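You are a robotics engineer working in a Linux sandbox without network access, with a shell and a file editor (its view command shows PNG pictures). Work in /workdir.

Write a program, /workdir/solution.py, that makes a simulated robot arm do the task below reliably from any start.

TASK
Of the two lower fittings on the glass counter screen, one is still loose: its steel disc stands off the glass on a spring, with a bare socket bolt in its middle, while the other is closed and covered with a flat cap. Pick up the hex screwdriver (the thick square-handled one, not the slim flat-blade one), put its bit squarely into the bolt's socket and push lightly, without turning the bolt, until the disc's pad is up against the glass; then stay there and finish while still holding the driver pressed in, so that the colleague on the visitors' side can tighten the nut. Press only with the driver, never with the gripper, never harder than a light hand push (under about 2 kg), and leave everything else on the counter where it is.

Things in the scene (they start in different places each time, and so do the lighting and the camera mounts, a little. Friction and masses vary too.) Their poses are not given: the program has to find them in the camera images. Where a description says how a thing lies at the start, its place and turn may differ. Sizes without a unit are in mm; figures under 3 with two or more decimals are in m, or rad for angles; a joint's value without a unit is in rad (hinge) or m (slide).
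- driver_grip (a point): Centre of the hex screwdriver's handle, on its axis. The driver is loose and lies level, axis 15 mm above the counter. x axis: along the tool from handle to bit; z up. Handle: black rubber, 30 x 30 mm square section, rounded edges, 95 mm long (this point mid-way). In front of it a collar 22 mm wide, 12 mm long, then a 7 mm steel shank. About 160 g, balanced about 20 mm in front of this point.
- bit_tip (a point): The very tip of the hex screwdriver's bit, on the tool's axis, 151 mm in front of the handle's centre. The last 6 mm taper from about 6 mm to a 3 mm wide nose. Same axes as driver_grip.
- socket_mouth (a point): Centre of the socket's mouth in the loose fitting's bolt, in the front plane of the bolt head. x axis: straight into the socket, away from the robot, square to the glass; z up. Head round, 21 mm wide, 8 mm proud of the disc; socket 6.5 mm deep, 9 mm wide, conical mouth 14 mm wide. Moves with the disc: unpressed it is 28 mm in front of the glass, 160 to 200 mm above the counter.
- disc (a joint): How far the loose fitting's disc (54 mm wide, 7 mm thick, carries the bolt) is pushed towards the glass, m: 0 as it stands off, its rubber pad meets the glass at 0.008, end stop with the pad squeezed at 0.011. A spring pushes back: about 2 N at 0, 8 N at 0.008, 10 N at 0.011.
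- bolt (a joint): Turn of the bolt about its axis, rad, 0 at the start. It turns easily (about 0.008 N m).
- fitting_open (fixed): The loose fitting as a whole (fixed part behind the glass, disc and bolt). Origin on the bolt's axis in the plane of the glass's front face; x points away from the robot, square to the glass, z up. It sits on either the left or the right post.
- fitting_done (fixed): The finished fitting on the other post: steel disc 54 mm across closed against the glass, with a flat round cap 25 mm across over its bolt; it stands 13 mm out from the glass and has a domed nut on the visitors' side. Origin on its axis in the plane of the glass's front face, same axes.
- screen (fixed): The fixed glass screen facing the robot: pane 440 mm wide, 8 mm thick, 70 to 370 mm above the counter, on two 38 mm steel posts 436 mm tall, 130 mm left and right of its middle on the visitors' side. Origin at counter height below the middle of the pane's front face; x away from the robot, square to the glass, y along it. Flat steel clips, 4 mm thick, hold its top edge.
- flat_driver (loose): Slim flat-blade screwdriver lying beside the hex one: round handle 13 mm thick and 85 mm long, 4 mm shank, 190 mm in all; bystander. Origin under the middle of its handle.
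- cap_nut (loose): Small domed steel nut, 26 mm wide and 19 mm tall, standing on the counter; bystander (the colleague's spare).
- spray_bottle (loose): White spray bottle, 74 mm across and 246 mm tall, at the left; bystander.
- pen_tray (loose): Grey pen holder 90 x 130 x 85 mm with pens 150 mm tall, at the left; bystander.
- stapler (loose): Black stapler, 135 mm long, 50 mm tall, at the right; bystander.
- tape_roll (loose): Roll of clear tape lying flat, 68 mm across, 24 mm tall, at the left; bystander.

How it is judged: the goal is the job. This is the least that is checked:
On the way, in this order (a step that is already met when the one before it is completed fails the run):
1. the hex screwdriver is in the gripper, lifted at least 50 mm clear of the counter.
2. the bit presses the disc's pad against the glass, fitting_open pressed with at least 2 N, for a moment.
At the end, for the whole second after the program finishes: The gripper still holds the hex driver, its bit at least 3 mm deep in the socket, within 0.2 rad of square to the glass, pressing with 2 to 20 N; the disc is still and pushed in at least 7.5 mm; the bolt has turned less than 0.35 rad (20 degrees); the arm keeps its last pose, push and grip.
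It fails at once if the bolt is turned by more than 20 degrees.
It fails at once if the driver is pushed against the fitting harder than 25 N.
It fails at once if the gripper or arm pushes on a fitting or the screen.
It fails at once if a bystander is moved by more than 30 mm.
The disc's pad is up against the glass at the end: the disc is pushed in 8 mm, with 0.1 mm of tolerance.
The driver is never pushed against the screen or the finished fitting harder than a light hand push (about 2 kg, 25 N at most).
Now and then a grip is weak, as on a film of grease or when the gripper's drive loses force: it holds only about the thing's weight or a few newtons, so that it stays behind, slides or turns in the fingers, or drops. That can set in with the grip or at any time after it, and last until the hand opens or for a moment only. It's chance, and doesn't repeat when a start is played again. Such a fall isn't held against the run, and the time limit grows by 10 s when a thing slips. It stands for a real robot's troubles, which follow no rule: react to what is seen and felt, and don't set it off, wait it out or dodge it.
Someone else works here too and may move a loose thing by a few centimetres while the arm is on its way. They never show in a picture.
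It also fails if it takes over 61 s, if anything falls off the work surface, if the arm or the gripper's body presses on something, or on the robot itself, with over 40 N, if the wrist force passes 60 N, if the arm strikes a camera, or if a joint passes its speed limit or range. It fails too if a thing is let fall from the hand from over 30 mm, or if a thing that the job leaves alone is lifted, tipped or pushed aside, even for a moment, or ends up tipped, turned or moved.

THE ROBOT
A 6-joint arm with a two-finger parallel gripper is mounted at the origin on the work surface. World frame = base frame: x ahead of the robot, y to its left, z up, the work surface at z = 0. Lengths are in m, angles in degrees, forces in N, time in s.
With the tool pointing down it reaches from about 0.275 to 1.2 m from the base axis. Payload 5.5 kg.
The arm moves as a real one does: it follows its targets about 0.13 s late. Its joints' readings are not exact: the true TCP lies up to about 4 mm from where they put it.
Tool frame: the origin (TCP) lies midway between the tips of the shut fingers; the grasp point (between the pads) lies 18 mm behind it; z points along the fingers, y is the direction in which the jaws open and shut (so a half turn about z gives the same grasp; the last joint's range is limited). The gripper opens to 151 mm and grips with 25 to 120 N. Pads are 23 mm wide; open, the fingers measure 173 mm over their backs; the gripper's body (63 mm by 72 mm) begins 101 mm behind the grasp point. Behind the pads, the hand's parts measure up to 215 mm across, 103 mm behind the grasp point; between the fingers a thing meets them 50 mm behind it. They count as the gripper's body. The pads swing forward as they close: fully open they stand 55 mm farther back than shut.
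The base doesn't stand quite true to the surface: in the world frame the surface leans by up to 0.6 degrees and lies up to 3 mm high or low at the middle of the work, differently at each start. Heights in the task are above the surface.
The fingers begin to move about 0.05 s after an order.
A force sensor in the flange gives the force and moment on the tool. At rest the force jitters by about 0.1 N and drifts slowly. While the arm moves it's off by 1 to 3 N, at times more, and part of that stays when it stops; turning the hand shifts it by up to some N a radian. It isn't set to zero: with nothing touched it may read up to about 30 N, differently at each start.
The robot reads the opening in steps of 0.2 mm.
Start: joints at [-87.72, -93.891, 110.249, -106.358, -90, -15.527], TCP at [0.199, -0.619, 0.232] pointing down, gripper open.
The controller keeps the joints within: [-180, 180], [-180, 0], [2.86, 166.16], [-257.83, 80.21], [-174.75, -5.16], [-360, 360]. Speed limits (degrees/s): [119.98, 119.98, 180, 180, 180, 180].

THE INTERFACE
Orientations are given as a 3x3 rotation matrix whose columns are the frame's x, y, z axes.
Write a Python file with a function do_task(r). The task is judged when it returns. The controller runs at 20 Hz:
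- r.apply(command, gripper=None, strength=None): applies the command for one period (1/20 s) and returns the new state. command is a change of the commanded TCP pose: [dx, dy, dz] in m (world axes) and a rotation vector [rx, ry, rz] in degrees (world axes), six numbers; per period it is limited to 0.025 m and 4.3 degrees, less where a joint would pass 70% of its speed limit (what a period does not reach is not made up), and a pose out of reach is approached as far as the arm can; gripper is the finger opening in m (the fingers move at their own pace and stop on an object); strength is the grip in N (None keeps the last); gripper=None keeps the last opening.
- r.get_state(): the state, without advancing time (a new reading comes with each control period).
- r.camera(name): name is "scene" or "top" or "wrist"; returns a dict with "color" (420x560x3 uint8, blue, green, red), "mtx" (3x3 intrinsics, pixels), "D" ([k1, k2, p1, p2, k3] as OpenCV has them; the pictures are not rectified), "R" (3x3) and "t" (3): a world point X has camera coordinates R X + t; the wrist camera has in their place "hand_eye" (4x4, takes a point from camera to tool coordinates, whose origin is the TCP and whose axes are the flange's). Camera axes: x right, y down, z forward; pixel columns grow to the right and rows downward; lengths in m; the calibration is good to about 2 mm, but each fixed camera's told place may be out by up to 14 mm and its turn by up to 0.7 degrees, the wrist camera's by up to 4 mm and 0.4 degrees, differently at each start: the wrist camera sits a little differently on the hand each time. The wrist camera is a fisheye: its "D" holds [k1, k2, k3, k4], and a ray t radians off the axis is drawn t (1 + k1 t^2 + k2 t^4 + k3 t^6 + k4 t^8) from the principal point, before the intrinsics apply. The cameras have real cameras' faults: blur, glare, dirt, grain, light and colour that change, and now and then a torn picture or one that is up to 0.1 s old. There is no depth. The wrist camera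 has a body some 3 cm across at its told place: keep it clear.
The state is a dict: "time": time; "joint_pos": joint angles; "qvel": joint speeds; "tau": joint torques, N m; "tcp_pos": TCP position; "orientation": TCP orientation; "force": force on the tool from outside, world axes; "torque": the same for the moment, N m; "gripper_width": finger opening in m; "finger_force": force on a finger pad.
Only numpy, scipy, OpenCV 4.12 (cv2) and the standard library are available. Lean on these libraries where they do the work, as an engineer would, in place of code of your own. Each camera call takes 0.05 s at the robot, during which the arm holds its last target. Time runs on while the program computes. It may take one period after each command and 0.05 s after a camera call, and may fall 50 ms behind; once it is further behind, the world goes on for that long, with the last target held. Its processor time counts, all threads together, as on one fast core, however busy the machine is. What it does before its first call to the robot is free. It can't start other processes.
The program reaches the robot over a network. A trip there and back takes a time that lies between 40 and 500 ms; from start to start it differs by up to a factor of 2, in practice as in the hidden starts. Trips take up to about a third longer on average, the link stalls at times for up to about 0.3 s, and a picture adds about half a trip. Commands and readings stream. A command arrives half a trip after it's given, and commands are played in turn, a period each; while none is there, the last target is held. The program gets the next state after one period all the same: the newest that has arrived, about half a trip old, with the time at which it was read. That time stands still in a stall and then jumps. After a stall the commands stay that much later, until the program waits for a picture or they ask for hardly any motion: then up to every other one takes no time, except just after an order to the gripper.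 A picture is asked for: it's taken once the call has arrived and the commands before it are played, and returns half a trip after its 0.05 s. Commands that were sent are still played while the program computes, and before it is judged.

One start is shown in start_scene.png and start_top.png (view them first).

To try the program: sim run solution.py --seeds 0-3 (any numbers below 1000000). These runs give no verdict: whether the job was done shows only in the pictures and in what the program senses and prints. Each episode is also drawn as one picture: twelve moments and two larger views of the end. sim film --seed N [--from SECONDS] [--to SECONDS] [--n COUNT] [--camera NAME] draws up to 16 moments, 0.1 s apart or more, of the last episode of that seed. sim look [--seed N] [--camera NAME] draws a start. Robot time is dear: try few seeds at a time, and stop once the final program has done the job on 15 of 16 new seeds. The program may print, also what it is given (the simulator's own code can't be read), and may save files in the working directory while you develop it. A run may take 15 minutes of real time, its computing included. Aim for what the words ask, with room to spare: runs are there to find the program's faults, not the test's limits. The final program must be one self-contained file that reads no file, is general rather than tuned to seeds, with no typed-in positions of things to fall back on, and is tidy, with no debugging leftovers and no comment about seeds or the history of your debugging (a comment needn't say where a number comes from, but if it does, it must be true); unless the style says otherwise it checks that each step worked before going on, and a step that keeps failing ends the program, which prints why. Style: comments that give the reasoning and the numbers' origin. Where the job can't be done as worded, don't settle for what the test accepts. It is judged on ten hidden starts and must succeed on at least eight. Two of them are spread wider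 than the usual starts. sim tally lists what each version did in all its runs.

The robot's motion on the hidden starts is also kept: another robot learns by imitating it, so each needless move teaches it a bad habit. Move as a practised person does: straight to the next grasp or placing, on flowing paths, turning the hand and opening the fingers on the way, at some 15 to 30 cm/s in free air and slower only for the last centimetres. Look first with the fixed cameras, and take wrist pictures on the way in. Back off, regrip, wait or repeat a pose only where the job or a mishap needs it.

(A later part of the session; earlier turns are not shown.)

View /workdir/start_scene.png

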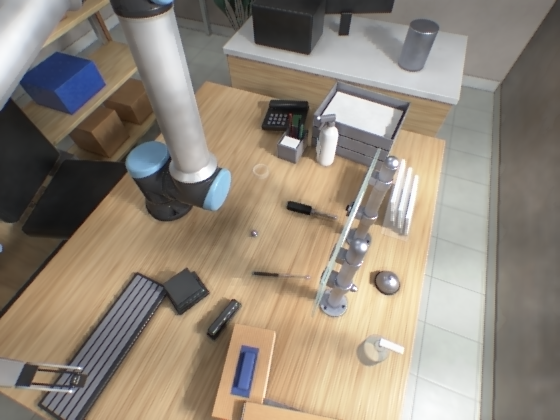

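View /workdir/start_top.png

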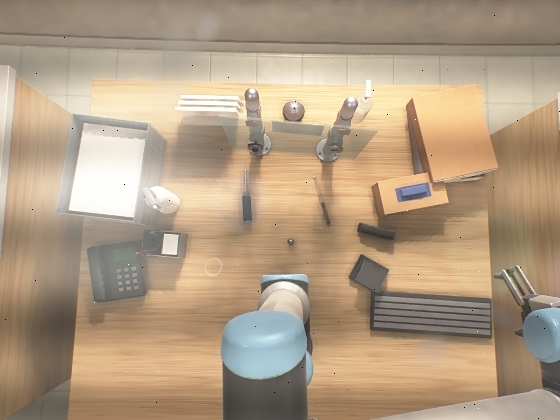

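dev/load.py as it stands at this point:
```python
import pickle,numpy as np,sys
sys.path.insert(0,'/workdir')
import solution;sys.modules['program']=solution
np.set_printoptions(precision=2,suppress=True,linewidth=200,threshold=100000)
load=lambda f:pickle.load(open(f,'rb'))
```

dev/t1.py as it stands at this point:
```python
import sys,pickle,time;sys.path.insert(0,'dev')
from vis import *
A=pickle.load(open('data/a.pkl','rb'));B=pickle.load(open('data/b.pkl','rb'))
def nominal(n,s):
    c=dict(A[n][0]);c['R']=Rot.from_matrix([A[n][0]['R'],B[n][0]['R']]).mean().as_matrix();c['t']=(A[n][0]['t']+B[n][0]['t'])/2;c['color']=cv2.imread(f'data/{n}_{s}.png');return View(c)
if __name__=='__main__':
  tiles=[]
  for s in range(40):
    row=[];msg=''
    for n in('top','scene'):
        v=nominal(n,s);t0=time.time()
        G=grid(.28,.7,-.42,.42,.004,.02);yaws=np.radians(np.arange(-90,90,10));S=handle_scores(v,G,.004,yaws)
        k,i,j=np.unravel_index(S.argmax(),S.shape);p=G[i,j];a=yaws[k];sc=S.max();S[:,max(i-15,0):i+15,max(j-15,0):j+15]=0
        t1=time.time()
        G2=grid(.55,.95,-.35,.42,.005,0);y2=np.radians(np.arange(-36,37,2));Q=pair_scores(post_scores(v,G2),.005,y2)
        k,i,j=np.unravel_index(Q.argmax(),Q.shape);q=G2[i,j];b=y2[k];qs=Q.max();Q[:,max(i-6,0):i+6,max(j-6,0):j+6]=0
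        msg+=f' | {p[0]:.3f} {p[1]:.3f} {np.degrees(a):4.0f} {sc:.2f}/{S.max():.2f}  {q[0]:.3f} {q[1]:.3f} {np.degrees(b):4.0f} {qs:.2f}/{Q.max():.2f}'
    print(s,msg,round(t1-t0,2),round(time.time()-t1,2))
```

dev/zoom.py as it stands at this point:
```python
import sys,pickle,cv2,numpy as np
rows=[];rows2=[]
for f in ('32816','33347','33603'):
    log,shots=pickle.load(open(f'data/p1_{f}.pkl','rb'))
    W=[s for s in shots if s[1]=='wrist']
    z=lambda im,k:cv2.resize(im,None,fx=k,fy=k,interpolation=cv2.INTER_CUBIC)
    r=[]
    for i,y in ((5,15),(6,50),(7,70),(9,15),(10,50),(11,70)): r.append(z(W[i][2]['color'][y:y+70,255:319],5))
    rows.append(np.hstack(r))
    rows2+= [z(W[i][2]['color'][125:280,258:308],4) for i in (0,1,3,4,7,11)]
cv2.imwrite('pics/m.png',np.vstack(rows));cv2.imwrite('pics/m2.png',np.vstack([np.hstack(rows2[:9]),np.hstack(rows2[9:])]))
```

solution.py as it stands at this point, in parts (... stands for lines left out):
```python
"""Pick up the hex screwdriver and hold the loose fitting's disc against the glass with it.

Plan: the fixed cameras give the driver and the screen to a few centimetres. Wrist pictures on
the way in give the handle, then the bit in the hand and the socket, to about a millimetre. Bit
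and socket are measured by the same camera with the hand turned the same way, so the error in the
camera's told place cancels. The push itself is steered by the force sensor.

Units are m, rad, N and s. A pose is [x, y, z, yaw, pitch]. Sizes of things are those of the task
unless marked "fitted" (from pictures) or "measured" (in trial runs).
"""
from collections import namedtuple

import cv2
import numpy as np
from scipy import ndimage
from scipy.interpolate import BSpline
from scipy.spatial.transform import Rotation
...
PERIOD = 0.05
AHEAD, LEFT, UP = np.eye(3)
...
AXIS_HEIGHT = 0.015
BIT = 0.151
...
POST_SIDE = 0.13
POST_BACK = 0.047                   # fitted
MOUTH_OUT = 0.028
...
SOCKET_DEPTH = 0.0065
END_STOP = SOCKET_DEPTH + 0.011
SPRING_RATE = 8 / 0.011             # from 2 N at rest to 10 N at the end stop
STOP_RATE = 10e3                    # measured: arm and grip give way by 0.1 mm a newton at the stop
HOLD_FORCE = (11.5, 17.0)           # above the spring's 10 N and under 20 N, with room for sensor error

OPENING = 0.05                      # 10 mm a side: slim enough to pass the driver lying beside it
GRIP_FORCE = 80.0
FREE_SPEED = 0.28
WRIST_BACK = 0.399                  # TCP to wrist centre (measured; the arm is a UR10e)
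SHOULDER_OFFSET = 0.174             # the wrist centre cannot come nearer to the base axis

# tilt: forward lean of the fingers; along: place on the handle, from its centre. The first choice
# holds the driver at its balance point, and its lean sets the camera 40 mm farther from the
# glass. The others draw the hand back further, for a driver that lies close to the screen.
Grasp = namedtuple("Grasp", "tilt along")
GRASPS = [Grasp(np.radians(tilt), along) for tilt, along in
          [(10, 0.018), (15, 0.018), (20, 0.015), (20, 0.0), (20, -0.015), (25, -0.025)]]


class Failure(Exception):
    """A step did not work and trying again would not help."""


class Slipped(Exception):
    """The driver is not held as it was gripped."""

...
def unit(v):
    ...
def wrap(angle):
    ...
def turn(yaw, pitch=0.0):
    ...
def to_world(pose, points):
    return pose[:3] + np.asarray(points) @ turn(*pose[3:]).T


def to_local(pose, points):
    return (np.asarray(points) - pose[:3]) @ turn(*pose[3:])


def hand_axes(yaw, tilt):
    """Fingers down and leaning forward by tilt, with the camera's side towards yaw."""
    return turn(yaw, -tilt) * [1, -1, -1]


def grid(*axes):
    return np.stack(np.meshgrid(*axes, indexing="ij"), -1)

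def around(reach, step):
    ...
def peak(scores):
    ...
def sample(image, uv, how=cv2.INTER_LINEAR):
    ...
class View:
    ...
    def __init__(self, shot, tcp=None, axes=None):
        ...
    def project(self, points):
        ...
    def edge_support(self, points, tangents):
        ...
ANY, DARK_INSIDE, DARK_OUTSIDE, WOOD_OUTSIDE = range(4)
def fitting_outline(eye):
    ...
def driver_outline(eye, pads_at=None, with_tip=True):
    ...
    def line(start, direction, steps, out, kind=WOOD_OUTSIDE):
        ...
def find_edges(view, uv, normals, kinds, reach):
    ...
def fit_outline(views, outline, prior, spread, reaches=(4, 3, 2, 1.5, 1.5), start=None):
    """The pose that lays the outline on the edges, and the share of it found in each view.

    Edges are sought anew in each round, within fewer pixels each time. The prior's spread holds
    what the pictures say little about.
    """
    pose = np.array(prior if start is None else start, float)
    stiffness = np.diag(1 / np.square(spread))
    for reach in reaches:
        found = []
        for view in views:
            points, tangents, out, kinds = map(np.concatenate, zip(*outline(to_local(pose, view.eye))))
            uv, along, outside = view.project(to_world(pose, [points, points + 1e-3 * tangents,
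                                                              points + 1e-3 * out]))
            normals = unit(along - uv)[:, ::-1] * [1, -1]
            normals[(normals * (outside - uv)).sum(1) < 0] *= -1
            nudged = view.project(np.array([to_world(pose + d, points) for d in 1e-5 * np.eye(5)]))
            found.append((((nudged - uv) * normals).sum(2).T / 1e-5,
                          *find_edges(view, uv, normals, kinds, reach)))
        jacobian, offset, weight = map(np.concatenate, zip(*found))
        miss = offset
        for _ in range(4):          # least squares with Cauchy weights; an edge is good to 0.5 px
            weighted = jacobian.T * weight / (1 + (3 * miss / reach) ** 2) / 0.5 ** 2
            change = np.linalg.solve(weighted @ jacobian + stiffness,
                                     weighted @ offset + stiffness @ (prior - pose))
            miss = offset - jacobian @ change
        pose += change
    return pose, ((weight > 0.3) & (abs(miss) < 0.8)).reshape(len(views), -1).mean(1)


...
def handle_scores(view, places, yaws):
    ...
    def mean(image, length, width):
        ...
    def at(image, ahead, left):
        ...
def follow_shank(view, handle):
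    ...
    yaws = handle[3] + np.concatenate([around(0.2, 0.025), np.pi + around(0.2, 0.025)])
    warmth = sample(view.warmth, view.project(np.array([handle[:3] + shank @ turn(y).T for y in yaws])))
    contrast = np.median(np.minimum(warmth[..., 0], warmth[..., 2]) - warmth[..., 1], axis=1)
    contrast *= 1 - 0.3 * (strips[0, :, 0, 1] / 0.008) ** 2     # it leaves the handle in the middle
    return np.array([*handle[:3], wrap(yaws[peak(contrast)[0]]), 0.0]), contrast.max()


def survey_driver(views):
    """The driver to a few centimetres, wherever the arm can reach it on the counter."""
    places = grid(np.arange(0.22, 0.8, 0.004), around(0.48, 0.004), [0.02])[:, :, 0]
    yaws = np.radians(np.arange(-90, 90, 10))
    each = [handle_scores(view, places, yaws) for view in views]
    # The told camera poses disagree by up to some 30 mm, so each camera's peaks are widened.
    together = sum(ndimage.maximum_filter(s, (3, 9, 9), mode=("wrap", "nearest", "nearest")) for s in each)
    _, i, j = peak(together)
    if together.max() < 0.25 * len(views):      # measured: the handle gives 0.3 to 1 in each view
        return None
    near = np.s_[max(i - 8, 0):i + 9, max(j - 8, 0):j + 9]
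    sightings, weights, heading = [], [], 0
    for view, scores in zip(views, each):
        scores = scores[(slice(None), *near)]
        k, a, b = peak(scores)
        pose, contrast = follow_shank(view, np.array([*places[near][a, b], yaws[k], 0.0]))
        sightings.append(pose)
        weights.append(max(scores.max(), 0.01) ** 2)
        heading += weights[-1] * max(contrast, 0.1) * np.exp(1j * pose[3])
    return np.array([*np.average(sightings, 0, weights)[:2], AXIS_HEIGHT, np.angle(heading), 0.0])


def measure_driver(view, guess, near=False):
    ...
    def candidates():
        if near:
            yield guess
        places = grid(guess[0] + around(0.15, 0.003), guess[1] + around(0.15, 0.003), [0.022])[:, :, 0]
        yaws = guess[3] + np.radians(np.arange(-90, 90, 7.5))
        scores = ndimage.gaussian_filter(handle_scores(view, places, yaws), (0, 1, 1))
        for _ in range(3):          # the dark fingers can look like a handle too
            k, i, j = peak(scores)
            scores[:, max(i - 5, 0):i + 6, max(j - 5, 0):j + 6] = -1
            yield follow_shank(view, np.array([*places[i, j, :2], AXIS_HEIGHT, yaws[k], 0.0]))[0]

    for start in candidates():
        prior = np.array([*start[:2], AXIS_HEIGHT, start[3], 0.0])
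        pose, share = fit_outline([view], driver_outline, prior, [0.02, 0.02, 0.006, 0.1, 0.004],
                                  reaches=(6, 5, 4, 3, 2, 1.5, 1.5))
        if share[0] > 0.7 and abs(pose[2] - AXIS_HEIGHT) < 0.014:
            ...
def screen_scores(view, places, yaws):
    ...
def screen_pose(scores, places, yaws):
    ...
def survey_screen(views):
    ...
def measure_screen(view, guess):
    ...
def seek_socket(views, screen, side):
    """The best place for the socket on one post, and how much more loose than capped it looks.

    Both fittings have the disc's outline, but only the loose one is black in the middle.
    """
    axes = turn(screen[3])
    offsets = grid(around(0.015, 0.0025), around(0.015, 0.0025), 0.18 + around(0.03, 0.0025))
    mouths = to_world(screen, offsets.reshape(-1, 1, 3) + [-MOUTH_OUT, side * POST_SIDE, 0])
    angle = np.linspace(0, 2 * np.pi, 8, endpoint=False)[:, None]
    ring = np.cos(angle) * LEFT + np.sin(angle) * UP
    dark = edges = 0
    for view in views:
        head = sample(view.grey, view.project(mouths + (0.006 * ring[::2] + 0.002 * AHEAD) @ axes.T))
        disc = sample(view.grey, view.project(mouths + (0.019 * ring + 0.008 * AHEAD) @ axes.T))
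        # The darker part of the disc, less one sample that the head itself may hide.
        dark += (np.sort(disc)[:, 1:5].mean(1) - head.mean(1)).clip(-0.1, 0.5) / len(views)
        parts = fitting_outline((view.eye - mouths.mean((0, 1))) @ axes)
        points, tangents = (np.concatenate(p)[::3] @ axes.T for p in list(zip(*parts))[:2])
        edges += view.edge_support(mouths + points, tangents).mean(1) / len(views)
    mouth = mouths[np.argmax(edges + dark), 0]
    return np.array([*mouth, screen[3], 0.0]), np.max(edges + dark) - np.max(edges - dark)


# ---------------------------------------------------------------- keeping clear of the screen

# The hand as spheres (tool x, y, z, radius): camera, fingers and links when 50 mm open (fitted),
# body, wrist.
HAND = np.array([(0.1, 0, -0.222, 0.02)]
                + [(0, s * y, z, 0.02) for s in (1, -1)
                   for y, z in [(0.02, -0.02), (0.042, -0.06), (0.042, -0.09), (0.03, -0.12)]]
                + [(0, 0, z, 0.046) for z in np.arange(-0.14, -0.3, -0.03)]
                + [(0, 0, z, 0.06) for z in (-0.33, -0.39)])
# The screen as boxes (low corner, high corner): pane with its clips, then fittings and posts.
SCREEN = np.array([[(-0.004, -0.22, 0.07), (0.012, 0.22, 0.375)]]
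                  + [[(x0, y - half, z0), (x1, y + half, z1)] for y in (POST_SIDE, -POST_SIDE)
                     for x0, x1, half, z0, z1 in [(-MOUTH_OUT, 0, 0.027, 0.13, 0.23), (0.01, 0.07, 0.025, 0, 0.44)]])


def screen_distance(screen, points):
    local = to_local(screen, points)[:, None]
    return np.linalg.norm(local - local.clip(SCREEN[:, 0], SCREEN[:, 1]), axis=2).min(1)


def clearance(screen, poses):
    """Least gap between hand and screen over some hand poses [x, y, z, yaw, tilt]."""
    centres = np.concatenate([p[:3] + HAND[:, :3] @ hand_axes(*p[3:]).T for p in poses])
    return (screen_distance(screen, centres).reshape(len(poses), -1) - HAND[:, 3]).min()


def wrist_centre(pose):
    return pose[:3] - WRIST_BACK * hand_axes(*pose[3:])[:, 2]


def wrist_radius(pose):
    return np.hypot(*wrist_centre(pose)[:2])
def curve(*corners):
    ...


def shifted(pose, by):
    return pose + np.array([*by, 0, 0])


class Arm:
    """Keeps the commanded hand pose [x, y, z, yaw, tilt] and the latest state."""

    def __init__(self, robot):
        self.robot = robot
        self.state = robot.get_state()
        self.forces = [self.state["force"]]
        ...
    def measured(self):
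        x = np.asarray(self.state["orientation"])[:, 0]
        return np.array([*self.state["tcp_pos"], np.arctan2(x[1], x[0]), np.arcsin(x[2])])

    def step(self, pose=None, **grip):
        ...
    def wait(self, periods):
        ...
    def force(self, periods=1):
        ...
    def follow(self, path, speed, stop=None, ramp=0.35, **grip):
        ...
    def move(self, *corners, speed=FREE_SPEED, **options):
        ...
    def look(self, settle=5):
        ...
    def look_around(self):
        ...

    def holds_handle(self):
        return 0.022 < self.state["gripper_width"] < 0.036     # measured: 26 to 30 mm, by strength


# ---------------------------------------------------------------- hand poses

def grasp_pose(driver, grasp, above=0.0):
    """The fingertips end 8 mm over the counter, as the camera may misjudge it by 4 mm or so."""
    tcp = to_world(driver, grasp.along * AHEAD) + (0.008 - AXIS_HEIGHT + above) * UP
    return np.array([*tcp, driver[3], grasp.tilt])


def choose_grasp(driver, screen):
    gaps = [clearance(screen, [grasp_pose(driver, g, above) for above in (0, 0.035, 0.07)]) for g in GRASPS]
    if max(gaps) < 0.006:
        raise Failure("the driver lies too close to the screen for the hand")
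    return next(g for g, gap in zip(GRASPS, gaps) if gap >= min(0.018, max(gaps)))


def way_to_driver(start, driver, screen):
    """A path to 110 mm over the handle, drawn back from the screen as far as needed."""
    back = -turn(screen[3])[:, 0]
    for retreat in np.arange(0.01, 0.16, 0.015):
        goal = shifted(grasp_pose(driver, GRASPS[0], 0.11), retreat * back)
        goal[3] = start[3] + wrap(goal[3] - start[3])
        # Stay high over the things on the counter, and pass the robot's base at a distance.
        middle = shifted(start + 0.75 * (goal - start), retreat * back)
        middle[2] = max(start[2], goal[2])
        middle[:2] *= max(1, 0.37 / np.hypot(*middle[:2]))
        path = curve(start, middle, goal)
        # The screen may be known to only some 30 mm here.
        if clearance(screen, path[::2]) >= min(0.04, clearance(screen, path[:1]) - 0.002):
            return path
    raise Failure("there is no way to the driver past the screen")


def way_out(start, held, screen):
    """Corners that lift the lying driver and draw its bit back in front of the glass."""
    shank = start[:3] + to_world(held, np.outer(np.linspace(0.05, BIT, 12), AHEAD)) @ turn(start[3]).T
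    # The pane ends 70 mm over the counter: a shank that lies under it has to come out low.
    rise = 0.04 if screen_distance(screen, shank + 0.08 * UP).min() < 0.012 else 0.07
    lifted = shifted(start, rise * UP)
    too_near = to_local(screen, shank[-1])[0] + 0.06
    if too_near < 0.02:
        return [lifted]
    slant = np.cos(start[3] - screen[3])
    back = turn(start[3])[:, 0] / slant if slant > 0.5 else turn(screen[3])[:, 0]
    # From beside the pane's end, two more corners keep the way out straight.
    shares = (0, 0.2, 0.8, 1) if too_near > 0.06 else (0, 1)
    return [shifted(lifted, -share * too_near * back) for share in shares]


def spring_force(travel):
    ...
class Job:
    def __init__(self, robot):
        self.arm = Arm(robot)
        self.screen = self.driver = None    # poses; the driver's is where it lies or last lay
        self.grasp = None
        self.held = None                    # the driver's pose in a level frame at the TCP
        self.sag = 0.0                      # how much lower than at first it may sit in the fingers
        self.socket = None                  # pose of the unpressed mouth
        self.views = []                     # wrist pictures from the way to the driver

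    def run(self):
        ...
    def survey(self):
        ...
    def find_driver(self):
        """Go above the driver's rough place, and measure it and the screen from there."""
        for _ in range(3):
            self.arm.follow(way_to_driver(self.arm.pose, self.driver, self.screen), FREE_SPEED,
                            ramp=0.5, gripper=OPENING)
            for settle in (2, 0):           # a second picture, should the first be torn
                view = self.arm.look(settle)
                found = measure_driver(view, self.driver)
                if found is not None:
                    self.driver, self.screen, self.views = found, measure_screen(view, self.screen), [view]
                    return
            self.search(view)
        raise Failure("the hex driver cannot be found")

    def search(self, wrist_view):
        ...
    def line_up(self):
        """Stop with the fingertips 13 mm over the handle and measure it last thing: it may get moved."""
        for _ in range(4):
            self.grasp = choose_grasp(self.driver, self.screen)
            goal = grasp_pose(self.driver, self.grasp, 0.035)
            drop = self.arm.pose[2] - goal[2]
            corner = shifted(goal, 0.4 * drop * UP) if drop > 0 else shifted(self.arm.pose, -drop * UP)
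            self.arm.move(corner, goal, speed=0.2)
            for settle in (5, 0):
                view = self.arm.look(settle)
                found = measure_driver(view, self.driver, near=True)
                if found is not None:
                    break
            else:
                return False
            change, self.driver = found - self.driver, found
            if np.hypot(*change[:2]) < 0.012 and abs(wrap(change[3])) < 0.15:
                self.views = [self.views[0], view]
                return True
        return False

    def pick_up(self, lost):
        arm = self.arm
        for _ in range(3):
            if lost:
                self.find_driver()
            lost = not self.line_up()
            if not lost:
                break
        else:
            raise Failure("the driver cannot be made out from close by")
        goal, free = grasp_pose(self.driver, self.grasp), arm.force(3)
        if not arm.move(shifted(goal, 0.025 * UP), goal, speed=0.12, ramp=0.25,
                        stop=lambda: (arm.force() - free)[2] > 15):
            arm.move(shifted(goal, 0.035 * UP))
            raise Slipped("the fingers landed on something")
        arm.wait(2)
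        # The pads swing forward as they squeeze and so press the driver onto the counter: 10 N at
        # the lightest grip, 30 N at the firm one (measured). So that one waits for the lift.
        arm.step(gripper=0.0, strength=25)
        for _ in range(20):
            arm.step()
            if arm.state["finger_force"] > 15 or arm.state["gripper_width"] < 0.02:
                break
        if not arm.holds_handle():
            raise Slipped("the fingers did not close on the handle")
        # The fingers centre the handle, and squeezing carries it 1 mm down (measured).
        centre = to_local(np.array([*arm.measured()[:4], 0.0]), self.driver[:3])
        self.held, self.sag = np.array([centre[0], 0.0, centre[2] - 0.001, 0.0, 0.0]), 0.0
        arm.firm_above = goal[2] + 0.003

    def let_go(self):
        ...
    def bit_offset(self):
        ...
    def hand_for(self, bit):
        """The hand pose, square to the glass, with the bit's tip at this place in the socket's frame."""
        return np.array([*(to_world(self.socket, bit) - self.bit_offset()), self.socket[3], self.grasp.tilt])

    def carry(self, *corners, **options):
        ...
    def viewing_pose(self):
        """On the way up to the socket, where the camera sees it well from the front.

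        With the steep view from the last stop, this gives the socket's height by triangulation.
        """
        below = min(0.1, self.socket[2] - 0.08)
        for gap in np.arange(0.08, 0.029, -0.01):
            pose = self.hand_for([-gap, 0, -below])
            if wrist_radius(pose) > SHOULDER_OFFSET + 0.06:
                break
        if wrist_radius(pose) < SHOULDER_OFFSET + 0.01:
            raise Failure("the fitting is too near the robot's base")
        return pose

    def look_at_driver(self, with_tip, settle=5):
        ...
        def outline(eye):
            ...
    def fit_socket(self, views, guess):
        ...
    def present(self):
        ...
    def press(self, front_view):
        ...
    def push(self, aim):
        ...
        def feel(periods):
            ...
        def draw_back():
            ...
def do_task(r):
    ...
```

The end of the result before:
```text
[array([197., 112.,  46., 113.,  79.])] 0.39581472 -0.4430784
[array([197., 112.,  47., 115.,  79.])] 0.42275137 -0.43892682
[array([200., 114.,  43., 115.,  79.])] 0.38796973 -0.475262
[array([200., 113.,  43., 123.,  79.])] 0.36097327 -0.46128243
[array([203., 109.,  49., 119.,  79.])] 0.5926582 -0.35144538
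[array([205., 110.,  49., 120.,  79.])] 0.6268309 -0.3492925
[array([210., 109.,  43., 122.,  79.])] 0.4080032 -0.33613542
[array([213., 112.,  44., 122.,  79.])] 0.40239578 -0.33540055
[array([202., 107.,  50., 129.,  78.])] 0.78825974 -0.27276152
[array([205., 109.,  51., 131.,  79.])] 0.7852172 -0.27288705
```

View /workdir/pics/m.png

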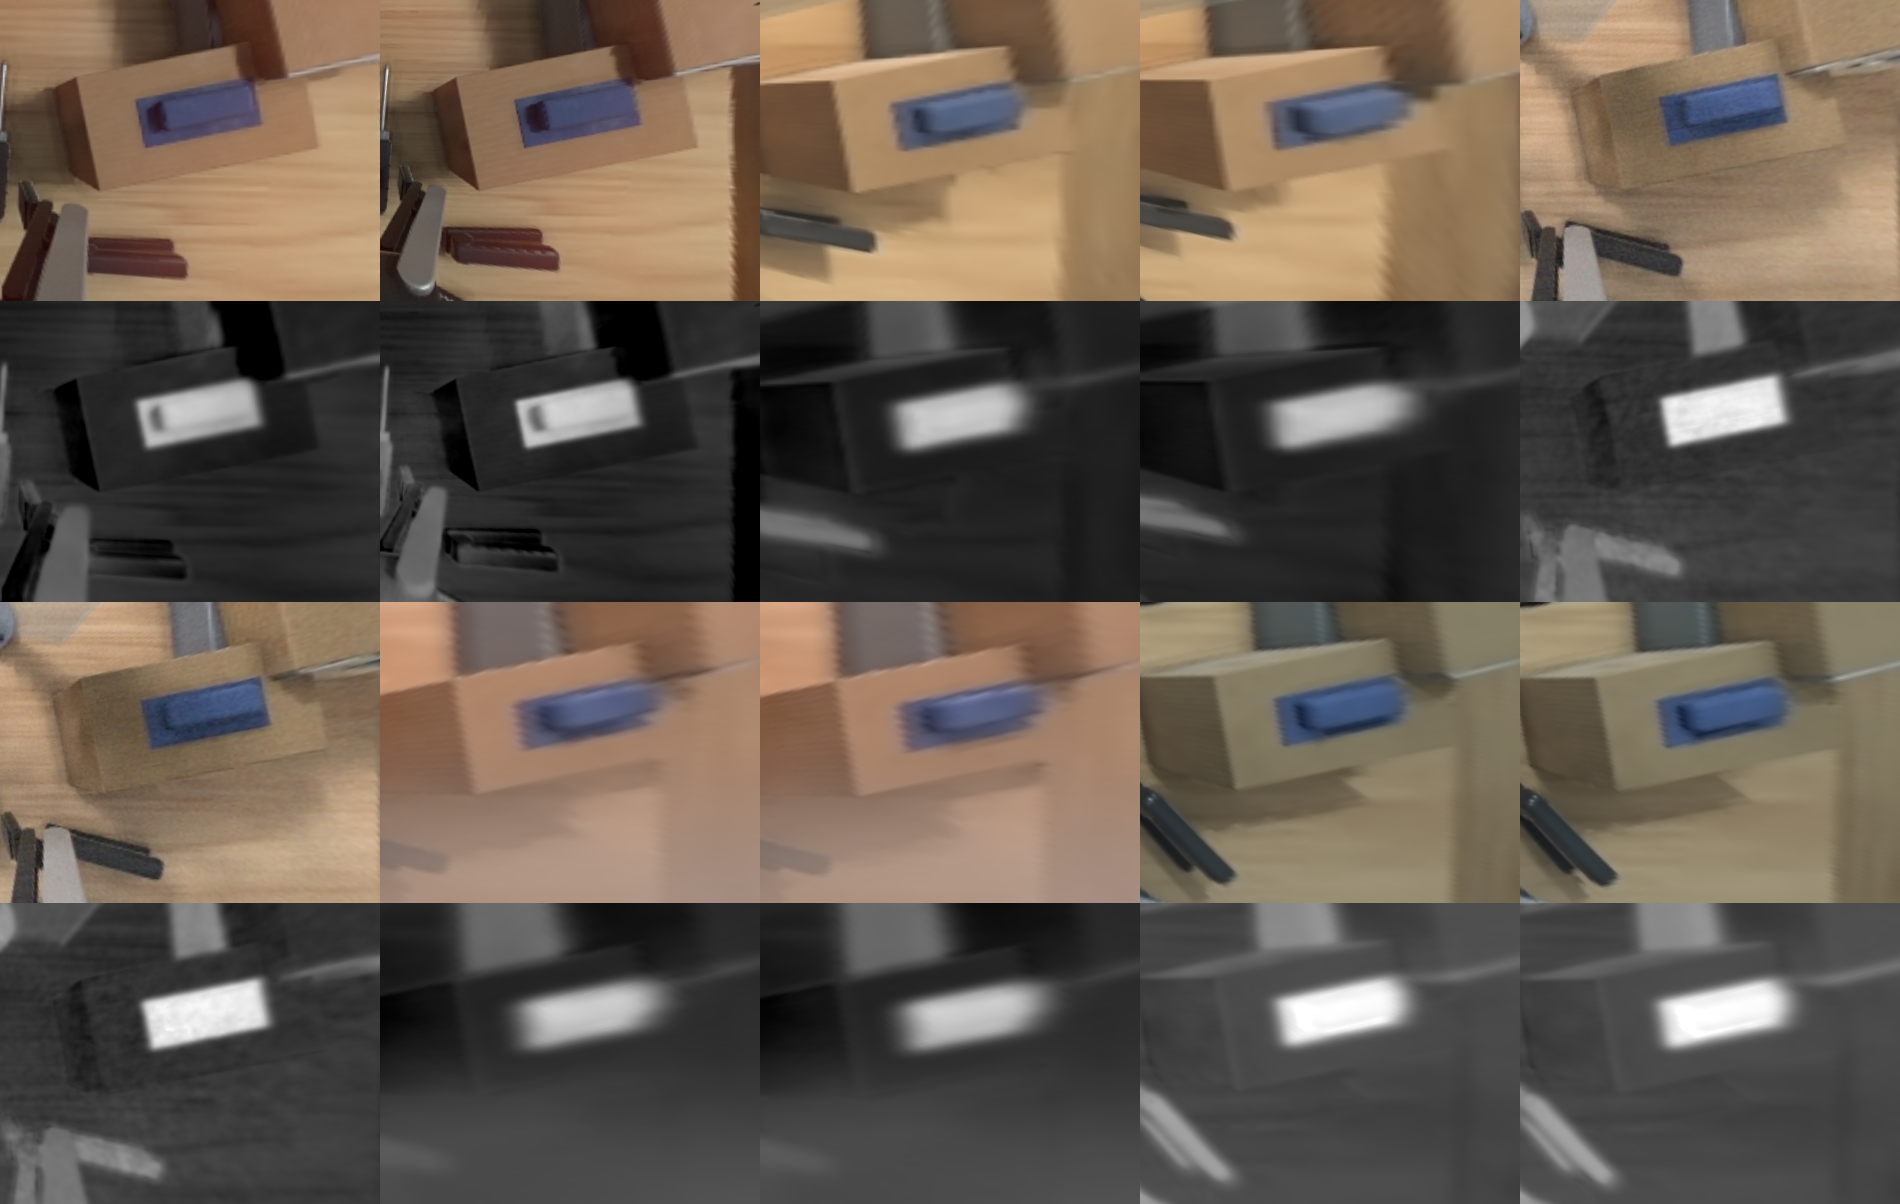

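```bash
cd /workdir; python3 - <<'E'
s=open('solution.py').read()
def rep(a,b,n=1):
    global s
    assert s.count(a)==n,(a,s.count(a));s=s.replace(a,b)
rep('''Units are m, rad, N and s. A pose is [x, y, z, yaw, pitch]. Sizes of things are those of the task
unless marked "fitted" (from pictures) or "measured" (in trial runs).''','''Units are m, rad, N and s. A thing's pose is [x, y, z, yaw, pitch] and the hand's is
[x, y, z, yaw, tilt, lean]. Sizes of things are those of the task unless marked "fitted" (from
pictures) or "measured" (in trial runs).''')
a=s.index("# tilt: forward lean");b=s.index("class Failure")
s=s[:a]+'''# tilt: fingers pointing forward; lean: hand leaning to the right; along: place on the handle, from
# its centre. The first choice holds the driver at its balance point, and its tilt sets the camera
# 40 mm farther from the glass. The others are for a driver that lies close to something tall.
Grasp = namedtuple("Grasp", "tilt lean along")
GRASPS = [Grasp(np.radians(tilt), np.radians(lean), along) for tilt, lean, along in
          [(10, 0, 0.018), (15, 0, 0.018), (10, 7, 0.018), (10, -7, 0.018), (20, 0, 0.018),
           (10, 13, 0.018), (10, -13, 0.018), (20, 7, 0.0), (20, -7, 0.0), (25, 0, -0.025)]]


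'''+s[b:]
rep('''def hand_axes(yaw, tilt):
    """Fingers down and leaning forward by tilt, with the camera's side towards yaw."""
    return turn(yaw, -tilt) * [1, -1, -1]''','''def hand_axes(yaw, tilt, lean=0.0):
    """With no tilt or lean the fingers point down, and the camera's side faces towards yaw."""
    return Rotation.from_euler("ZXY", [yaw, lean, -tilt]).as_matrix() * [1, -1, -1]''')
rep('''        x = np.asarray(self.state["orientation"])[:, 0]
        return np.array([*self.state["tcp_pos"], np.arctan2(x[1], x[0]), np.arcsin(x[2])])''','''        yaw, lean, pitch = Rotation.from_matrix(np.multiply(self.state["orientation"], [1, -1, -1])).as_euler("ZXY")
        return np.array([*self.state["tcp_pos"], yaw, -pitch, lean])''')
rep("np.array([*by, 0, 0])","np.array([*by, 0, 0, 0])")
rep("Keeps the commanded hand pose [x, y, z, yaw, tilt] and","Keeps the commanded hand pose and")
rep("keeping clear of the screen\n","keeping clear of tall things\n# An obstacle is a pose and boxes (low corner, high corner) in that pose's frame.\n")
rep("# The screen as boxes (low corner, high corner): pane with its clips, then fittings and posts.","# The pane with its clips, then the fittings and posts.")
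a=s.index("def screen_distance");b=s.index("def wrist_centre")
s=s[:a].rstrip()+'''
# The carton on the counter (fitted): it is tall enough to meet the links of the fingers.
CARTON = np.array([[(-0.11, -0.058, 0.0), (0.11, 0.058, 0.09)]])


def find_cartons(view):
    """The carton as an obstacle if it is near the hand, from the blue 120 x 50 mm window in its lid."""
    step = 0.002
    places = grid(view.eye[0] + around(0.34, step), view.eye[1] + around(0.34, step), [0.09])[:, :, 0]
    blue = view.log[..., 0] - view.log[..., 2]
    mask = (sample(blue, view.project(places)) > 0.1).astype(np.uint8)      # measured: 0.35 and up
    cartons = []
    for contour in cv2.findContours(mask, cv2.RETR_EXTERNAL, cv2.CHAIN_APPROX_SIMPLE)[0]:
        corners = places[0, 0, :2] + step * cv2.boxPoints(cv2.minAreaRect(contour))[:, ::-1]
        short, long = sorted(np.diff(corners[:3], axis=0), key=np.linalg.norm)
        pose = np.array([*corners.mean(0), 0.0, np.arctan2(long[1], long[0]), 0.0])
        lid = to_world(pose, [(0.085, 0, 0.09), (-0.085, 0, 0.09), (0, 0.042, 0.09), (0, -0.042, 0.09)])
        if (0.1 < np.linalg.norm(long) < 0.14 and 0.035 < np.linalg.norm(short) < 0.06
                and np.sum(sample(blue, view.project(lid)) < -0.1) >= 3):
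            cartons.append((pose, CARTON))
    return cartons


def distance(obstacle, points):
    pose, boxes = obstacle
    local = to_local(pose, points)[:, None]
    return np.linalg.norm(local - local.clip(boxes[:, 0], boxes[:, 1]), axis=2).min(1)


def clearance(obstacles, poses):
    """Least gap between the hand and the obstacles over some hand poses."""
    centres = np.concatenate([p[:3] + HAND[:, :3] @ hand_axes(*p[3:]).T for p in poses])
    return min((distance(o, centres).reshape(len(poses), -1) - HAND[:, 3]).min() for o in obstacles)


'''+s[b:]
a=s.index("def grasp_pose");b=s.index("def way_to_driver")
s=s[:a]+'''def grasp_pose(driver, grasp, above=0.0):
    """The fingertips end 8 mm over the counter, as the camera may misjudge it by 4 mm or so."""
    rise = 0.008 - AXIS_HEIGHT + OPENING / 2 * abs(np.sin(grasp.lean)) + above
    tcp = to_world(driver, [grasp.along, -rise * np.sin(grasp.lean), rise * np.cos(grasp.lean)])
    return np.array([*tcp, driver[3], grasp.tilt, grasp.lean])


def choose_grasp(driver, obstacles):
    """The first grasp with 12 mm to spare, or else the one with most."""
    gaps = []
    for grasp in GRASPS:
        gaps.append(clearance(obstacles, [grasp_pose(driver, grasp, above) for above in (0, 0.035, 0.07)]))
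        if gaps[-1] > 0.012:
            return grasp
    if max(gaps) < 0.002:
        raise Failure("the driver lies too close to something tall for the hand")
    return GRASPS[np.argmax(gaps)]


'''+s[b:]
rep("clearance(screen, path[::2]) >= min(0.04, clearance(screen, path[:1]) - 0.002)","clearance(pane, path[::2]) >= min(0.04, clearance(pane, path[:1]) - 0.002)")
rep('''    back = -turn(screen[3])[:, 0]
    for retreat''','''    back, pane = -turn(screen[3])[:, 0], [(screen, SCREEN)]
    for retreat''')
rep("screen_distance(screen, shank + 0.08 * UP)","distance((screen, SCREEN), shank + 0.08 * UP)")
rep('''        self.grasp = None
''','''        self.obstacles = []
        self.grasp = None
''')
rep('''measure_screen(view, self.screen), [view]
''','''measure_screen(view, self.screen), [view]
                    self.obstacles = [(self.screen, SCREEN), *find_cartons(view)]
''')
rep("choose_grasp(self.driver, self.screen)","choose_grasp(self.driver, self.obstacles)")
rep('''            corner = shifted(goal, 0.4 * drop * UP) if drop > 0 else shifted(self.arm.pose, -drop * UP)
''','''            corner = (grasp_pose(self.driver, self.grasp, 0.035 + 0.4 * drop) if drop > 0
                      else shifted(self.arm.pose, -drop * UP))
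''')
rep("arm.move(shifted(goal, 0.025 * UP), goal,","arm.move(grasp_pose(self.driver, self.grasp, 0.025), goal,")
rep("arm.move(shifted(goal, 0.035 * UP))","arm.move(grasp_pose(self.driver, self.grasp, 0.035))")
rep('''        centre = to_local(np.array([*arm.measured()[:4], 0.0]), self.driver[:3])
''','''        at = arm.measured()
        centre = (self.driver[:3] - at[:3]) @ hand_axes(at[3], 0.0, at[5]) * [1, -1, -1]
''')
rep("np.array([*(to_world(self.socket, bit) - self.bit_offset()), self.socket[3], self.grasp.tilt])","np.array([*(to_world(self.socket, bit) - self.bit_offset()), self.socket[3], self.grasp.tilt, 0.0])")
rep('''        below = min(0.1, self.socket[2] - 0.08)
        for gap in np.arange(0.08, 0.029, -0.01):
            pose = self.hand_for([-gap, 0, -below])''','''        for gap in np.arange(0.09, 0.029, -0.01):
            pose = self.hand_for([-gap, 0, 0.115 - self.socket[2]])     # high enough to pass the carton''')
# per-part share
rep('''The pose that lays the outline on the edges, and the share of it found in each view.

''','''The pose that lays the outline on the edges, and the share of it found in each view.

    Every part of the outline counts alike in the share, so a fit that is off lengthwise shows.
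''')
rep('''            points, tangents, out, kinds = map(np.concatenate, zip(*outline(to_local(pose, view.eye))))
''','''            parts = outline(to_local(pose, view.eye))
            points, tangents, out, kinds = map(np.concatenate, zip(*parts))
''')
rep('''    return pose, ((weight > 0.3) & (abs(miss) < 0.8)).reshape(len(views), -1).mean(1)''','''    counts = [len(part[0]) for part in parts]
    hits = ((weight > 0.3) & (abs(miss) < 0.8)).reshape(len(views), -1)
    return pose, np.average(hits, 1, 1 / np.repeat(counts, counts))''')
rep('''def survey_driver(''','''def slide_onto(view, pose):
    """The driver's pose shifted to where its whole outline parts wood from tool best."""
    parts = driver_outline(to_local(pose, view.eye))
    points, _, out, _ = map(np.concatenate, zip(*parts))
    counts = [len(part[0]) for part in parts]
    shifts = grid(around(0.024, 0.002), around(0.008, 0.002), [0.0]).reshape(-1, 1, 3)
    outer, inner = (sample(view.warmth, view.project(to_world(pose, shifts + points + s * out)))
                    for s in (0.003, -0.003))
    best = np.average(outer - inner, 1, 1 / np.repeat(counts, counts)).argmax()
    return np.array([*to_world(pose, shifts[best, 0]), *pose[3:]])


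def survey_driver(''')
rep('''            yield follow_shank(view, np.array([*places[i, j, :2], AXIS_HEIGHT, yaws[k], 0.0]))[0]''','''            handle = np.array([*places[i, j, :2], AXIS_HEIGHT, yaws[k], 0.0])
            yield slide_onto(view, follow_shank(view, handle)[0])''')
rep("if share[0] > 0.7 and abs(pose[2]","if share[0] > 0.75 and abs(pose[2]")
open('solution.py','w').write(s)
E
cat > dev/t9.py <<'E'
from load import *
from solution import *
import t1,time
def nom(n,s):
    v=t1.nominal(n,s);return View(dict(color=v.bgr,mtx=v.K,D=v.D,R=v.R,t=-v.R@v.eye))
tiles=[];start=np.array([.199,-.619,.232,np.radians(-72.2),0,0])
for s in range(100):
    vs=[nom('top',s),nom('scene',s)];d=survey_driver(vs);q=survey_screen(vs)
    im=vs[0].shot['color'].copy()
    if d is None or q is None: print(s,'NONE',d,q)
    else:
        a,b=vs[0].project(to_world(d,[[0,0,0],[.15,0,0]])).astype(int);cv2.line(im,a,b,(0,0,255),1);cv2.circle(im,a,3,(0,0,255),-1)
        for p in vs[0].project(to_world(q,[[.047,.13,0],[.047,-.13,0]])).astype(int):cv2.circle(im,p,3,(0,200,0),-1)
        try:
            P=way_to_driver(start,d,q);g=choose_grasp(d,[(q,SCREEN)]);r=np.linalg.norm(P[-1,:2]-grasp_pose(d,GRASPS[0])[:2]);w=min(map(wrist_radius,P))
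            if g!=GRASPS[0] or r>.03 or w<.26:print(s,np.degrees(g[:2]),g[2],'retreat',r,'wrist',w)
        except Failure as e:print(s,e)
    tiles.append(im[110:270,185:375])
cv2.imwrite('pics/m.png',np.vstack([np.hstack(tiles[i:i+10]) for i in range(0,100,10)]))
E
python3 dev/t9.py
```

View /workdir/pics/m.png

```text
11 NONE [ 0.43 -0.14  0.01 -0.65  0.  ] None
15 [10.  7.] 0.018 retreat 0.054999999999999986 wrist 0.3796209664014798
19 [10.  0.] 0.018 retreat 0.08499999999999999 wrist 0.3234423869265921
20 [25.  0.] -0.025 retreat 0.10000000000000002 wrist 0.36234363072825926
58 [25.  0.] -0.025 retreat 0.1 wrist 0.35897257460723175
```

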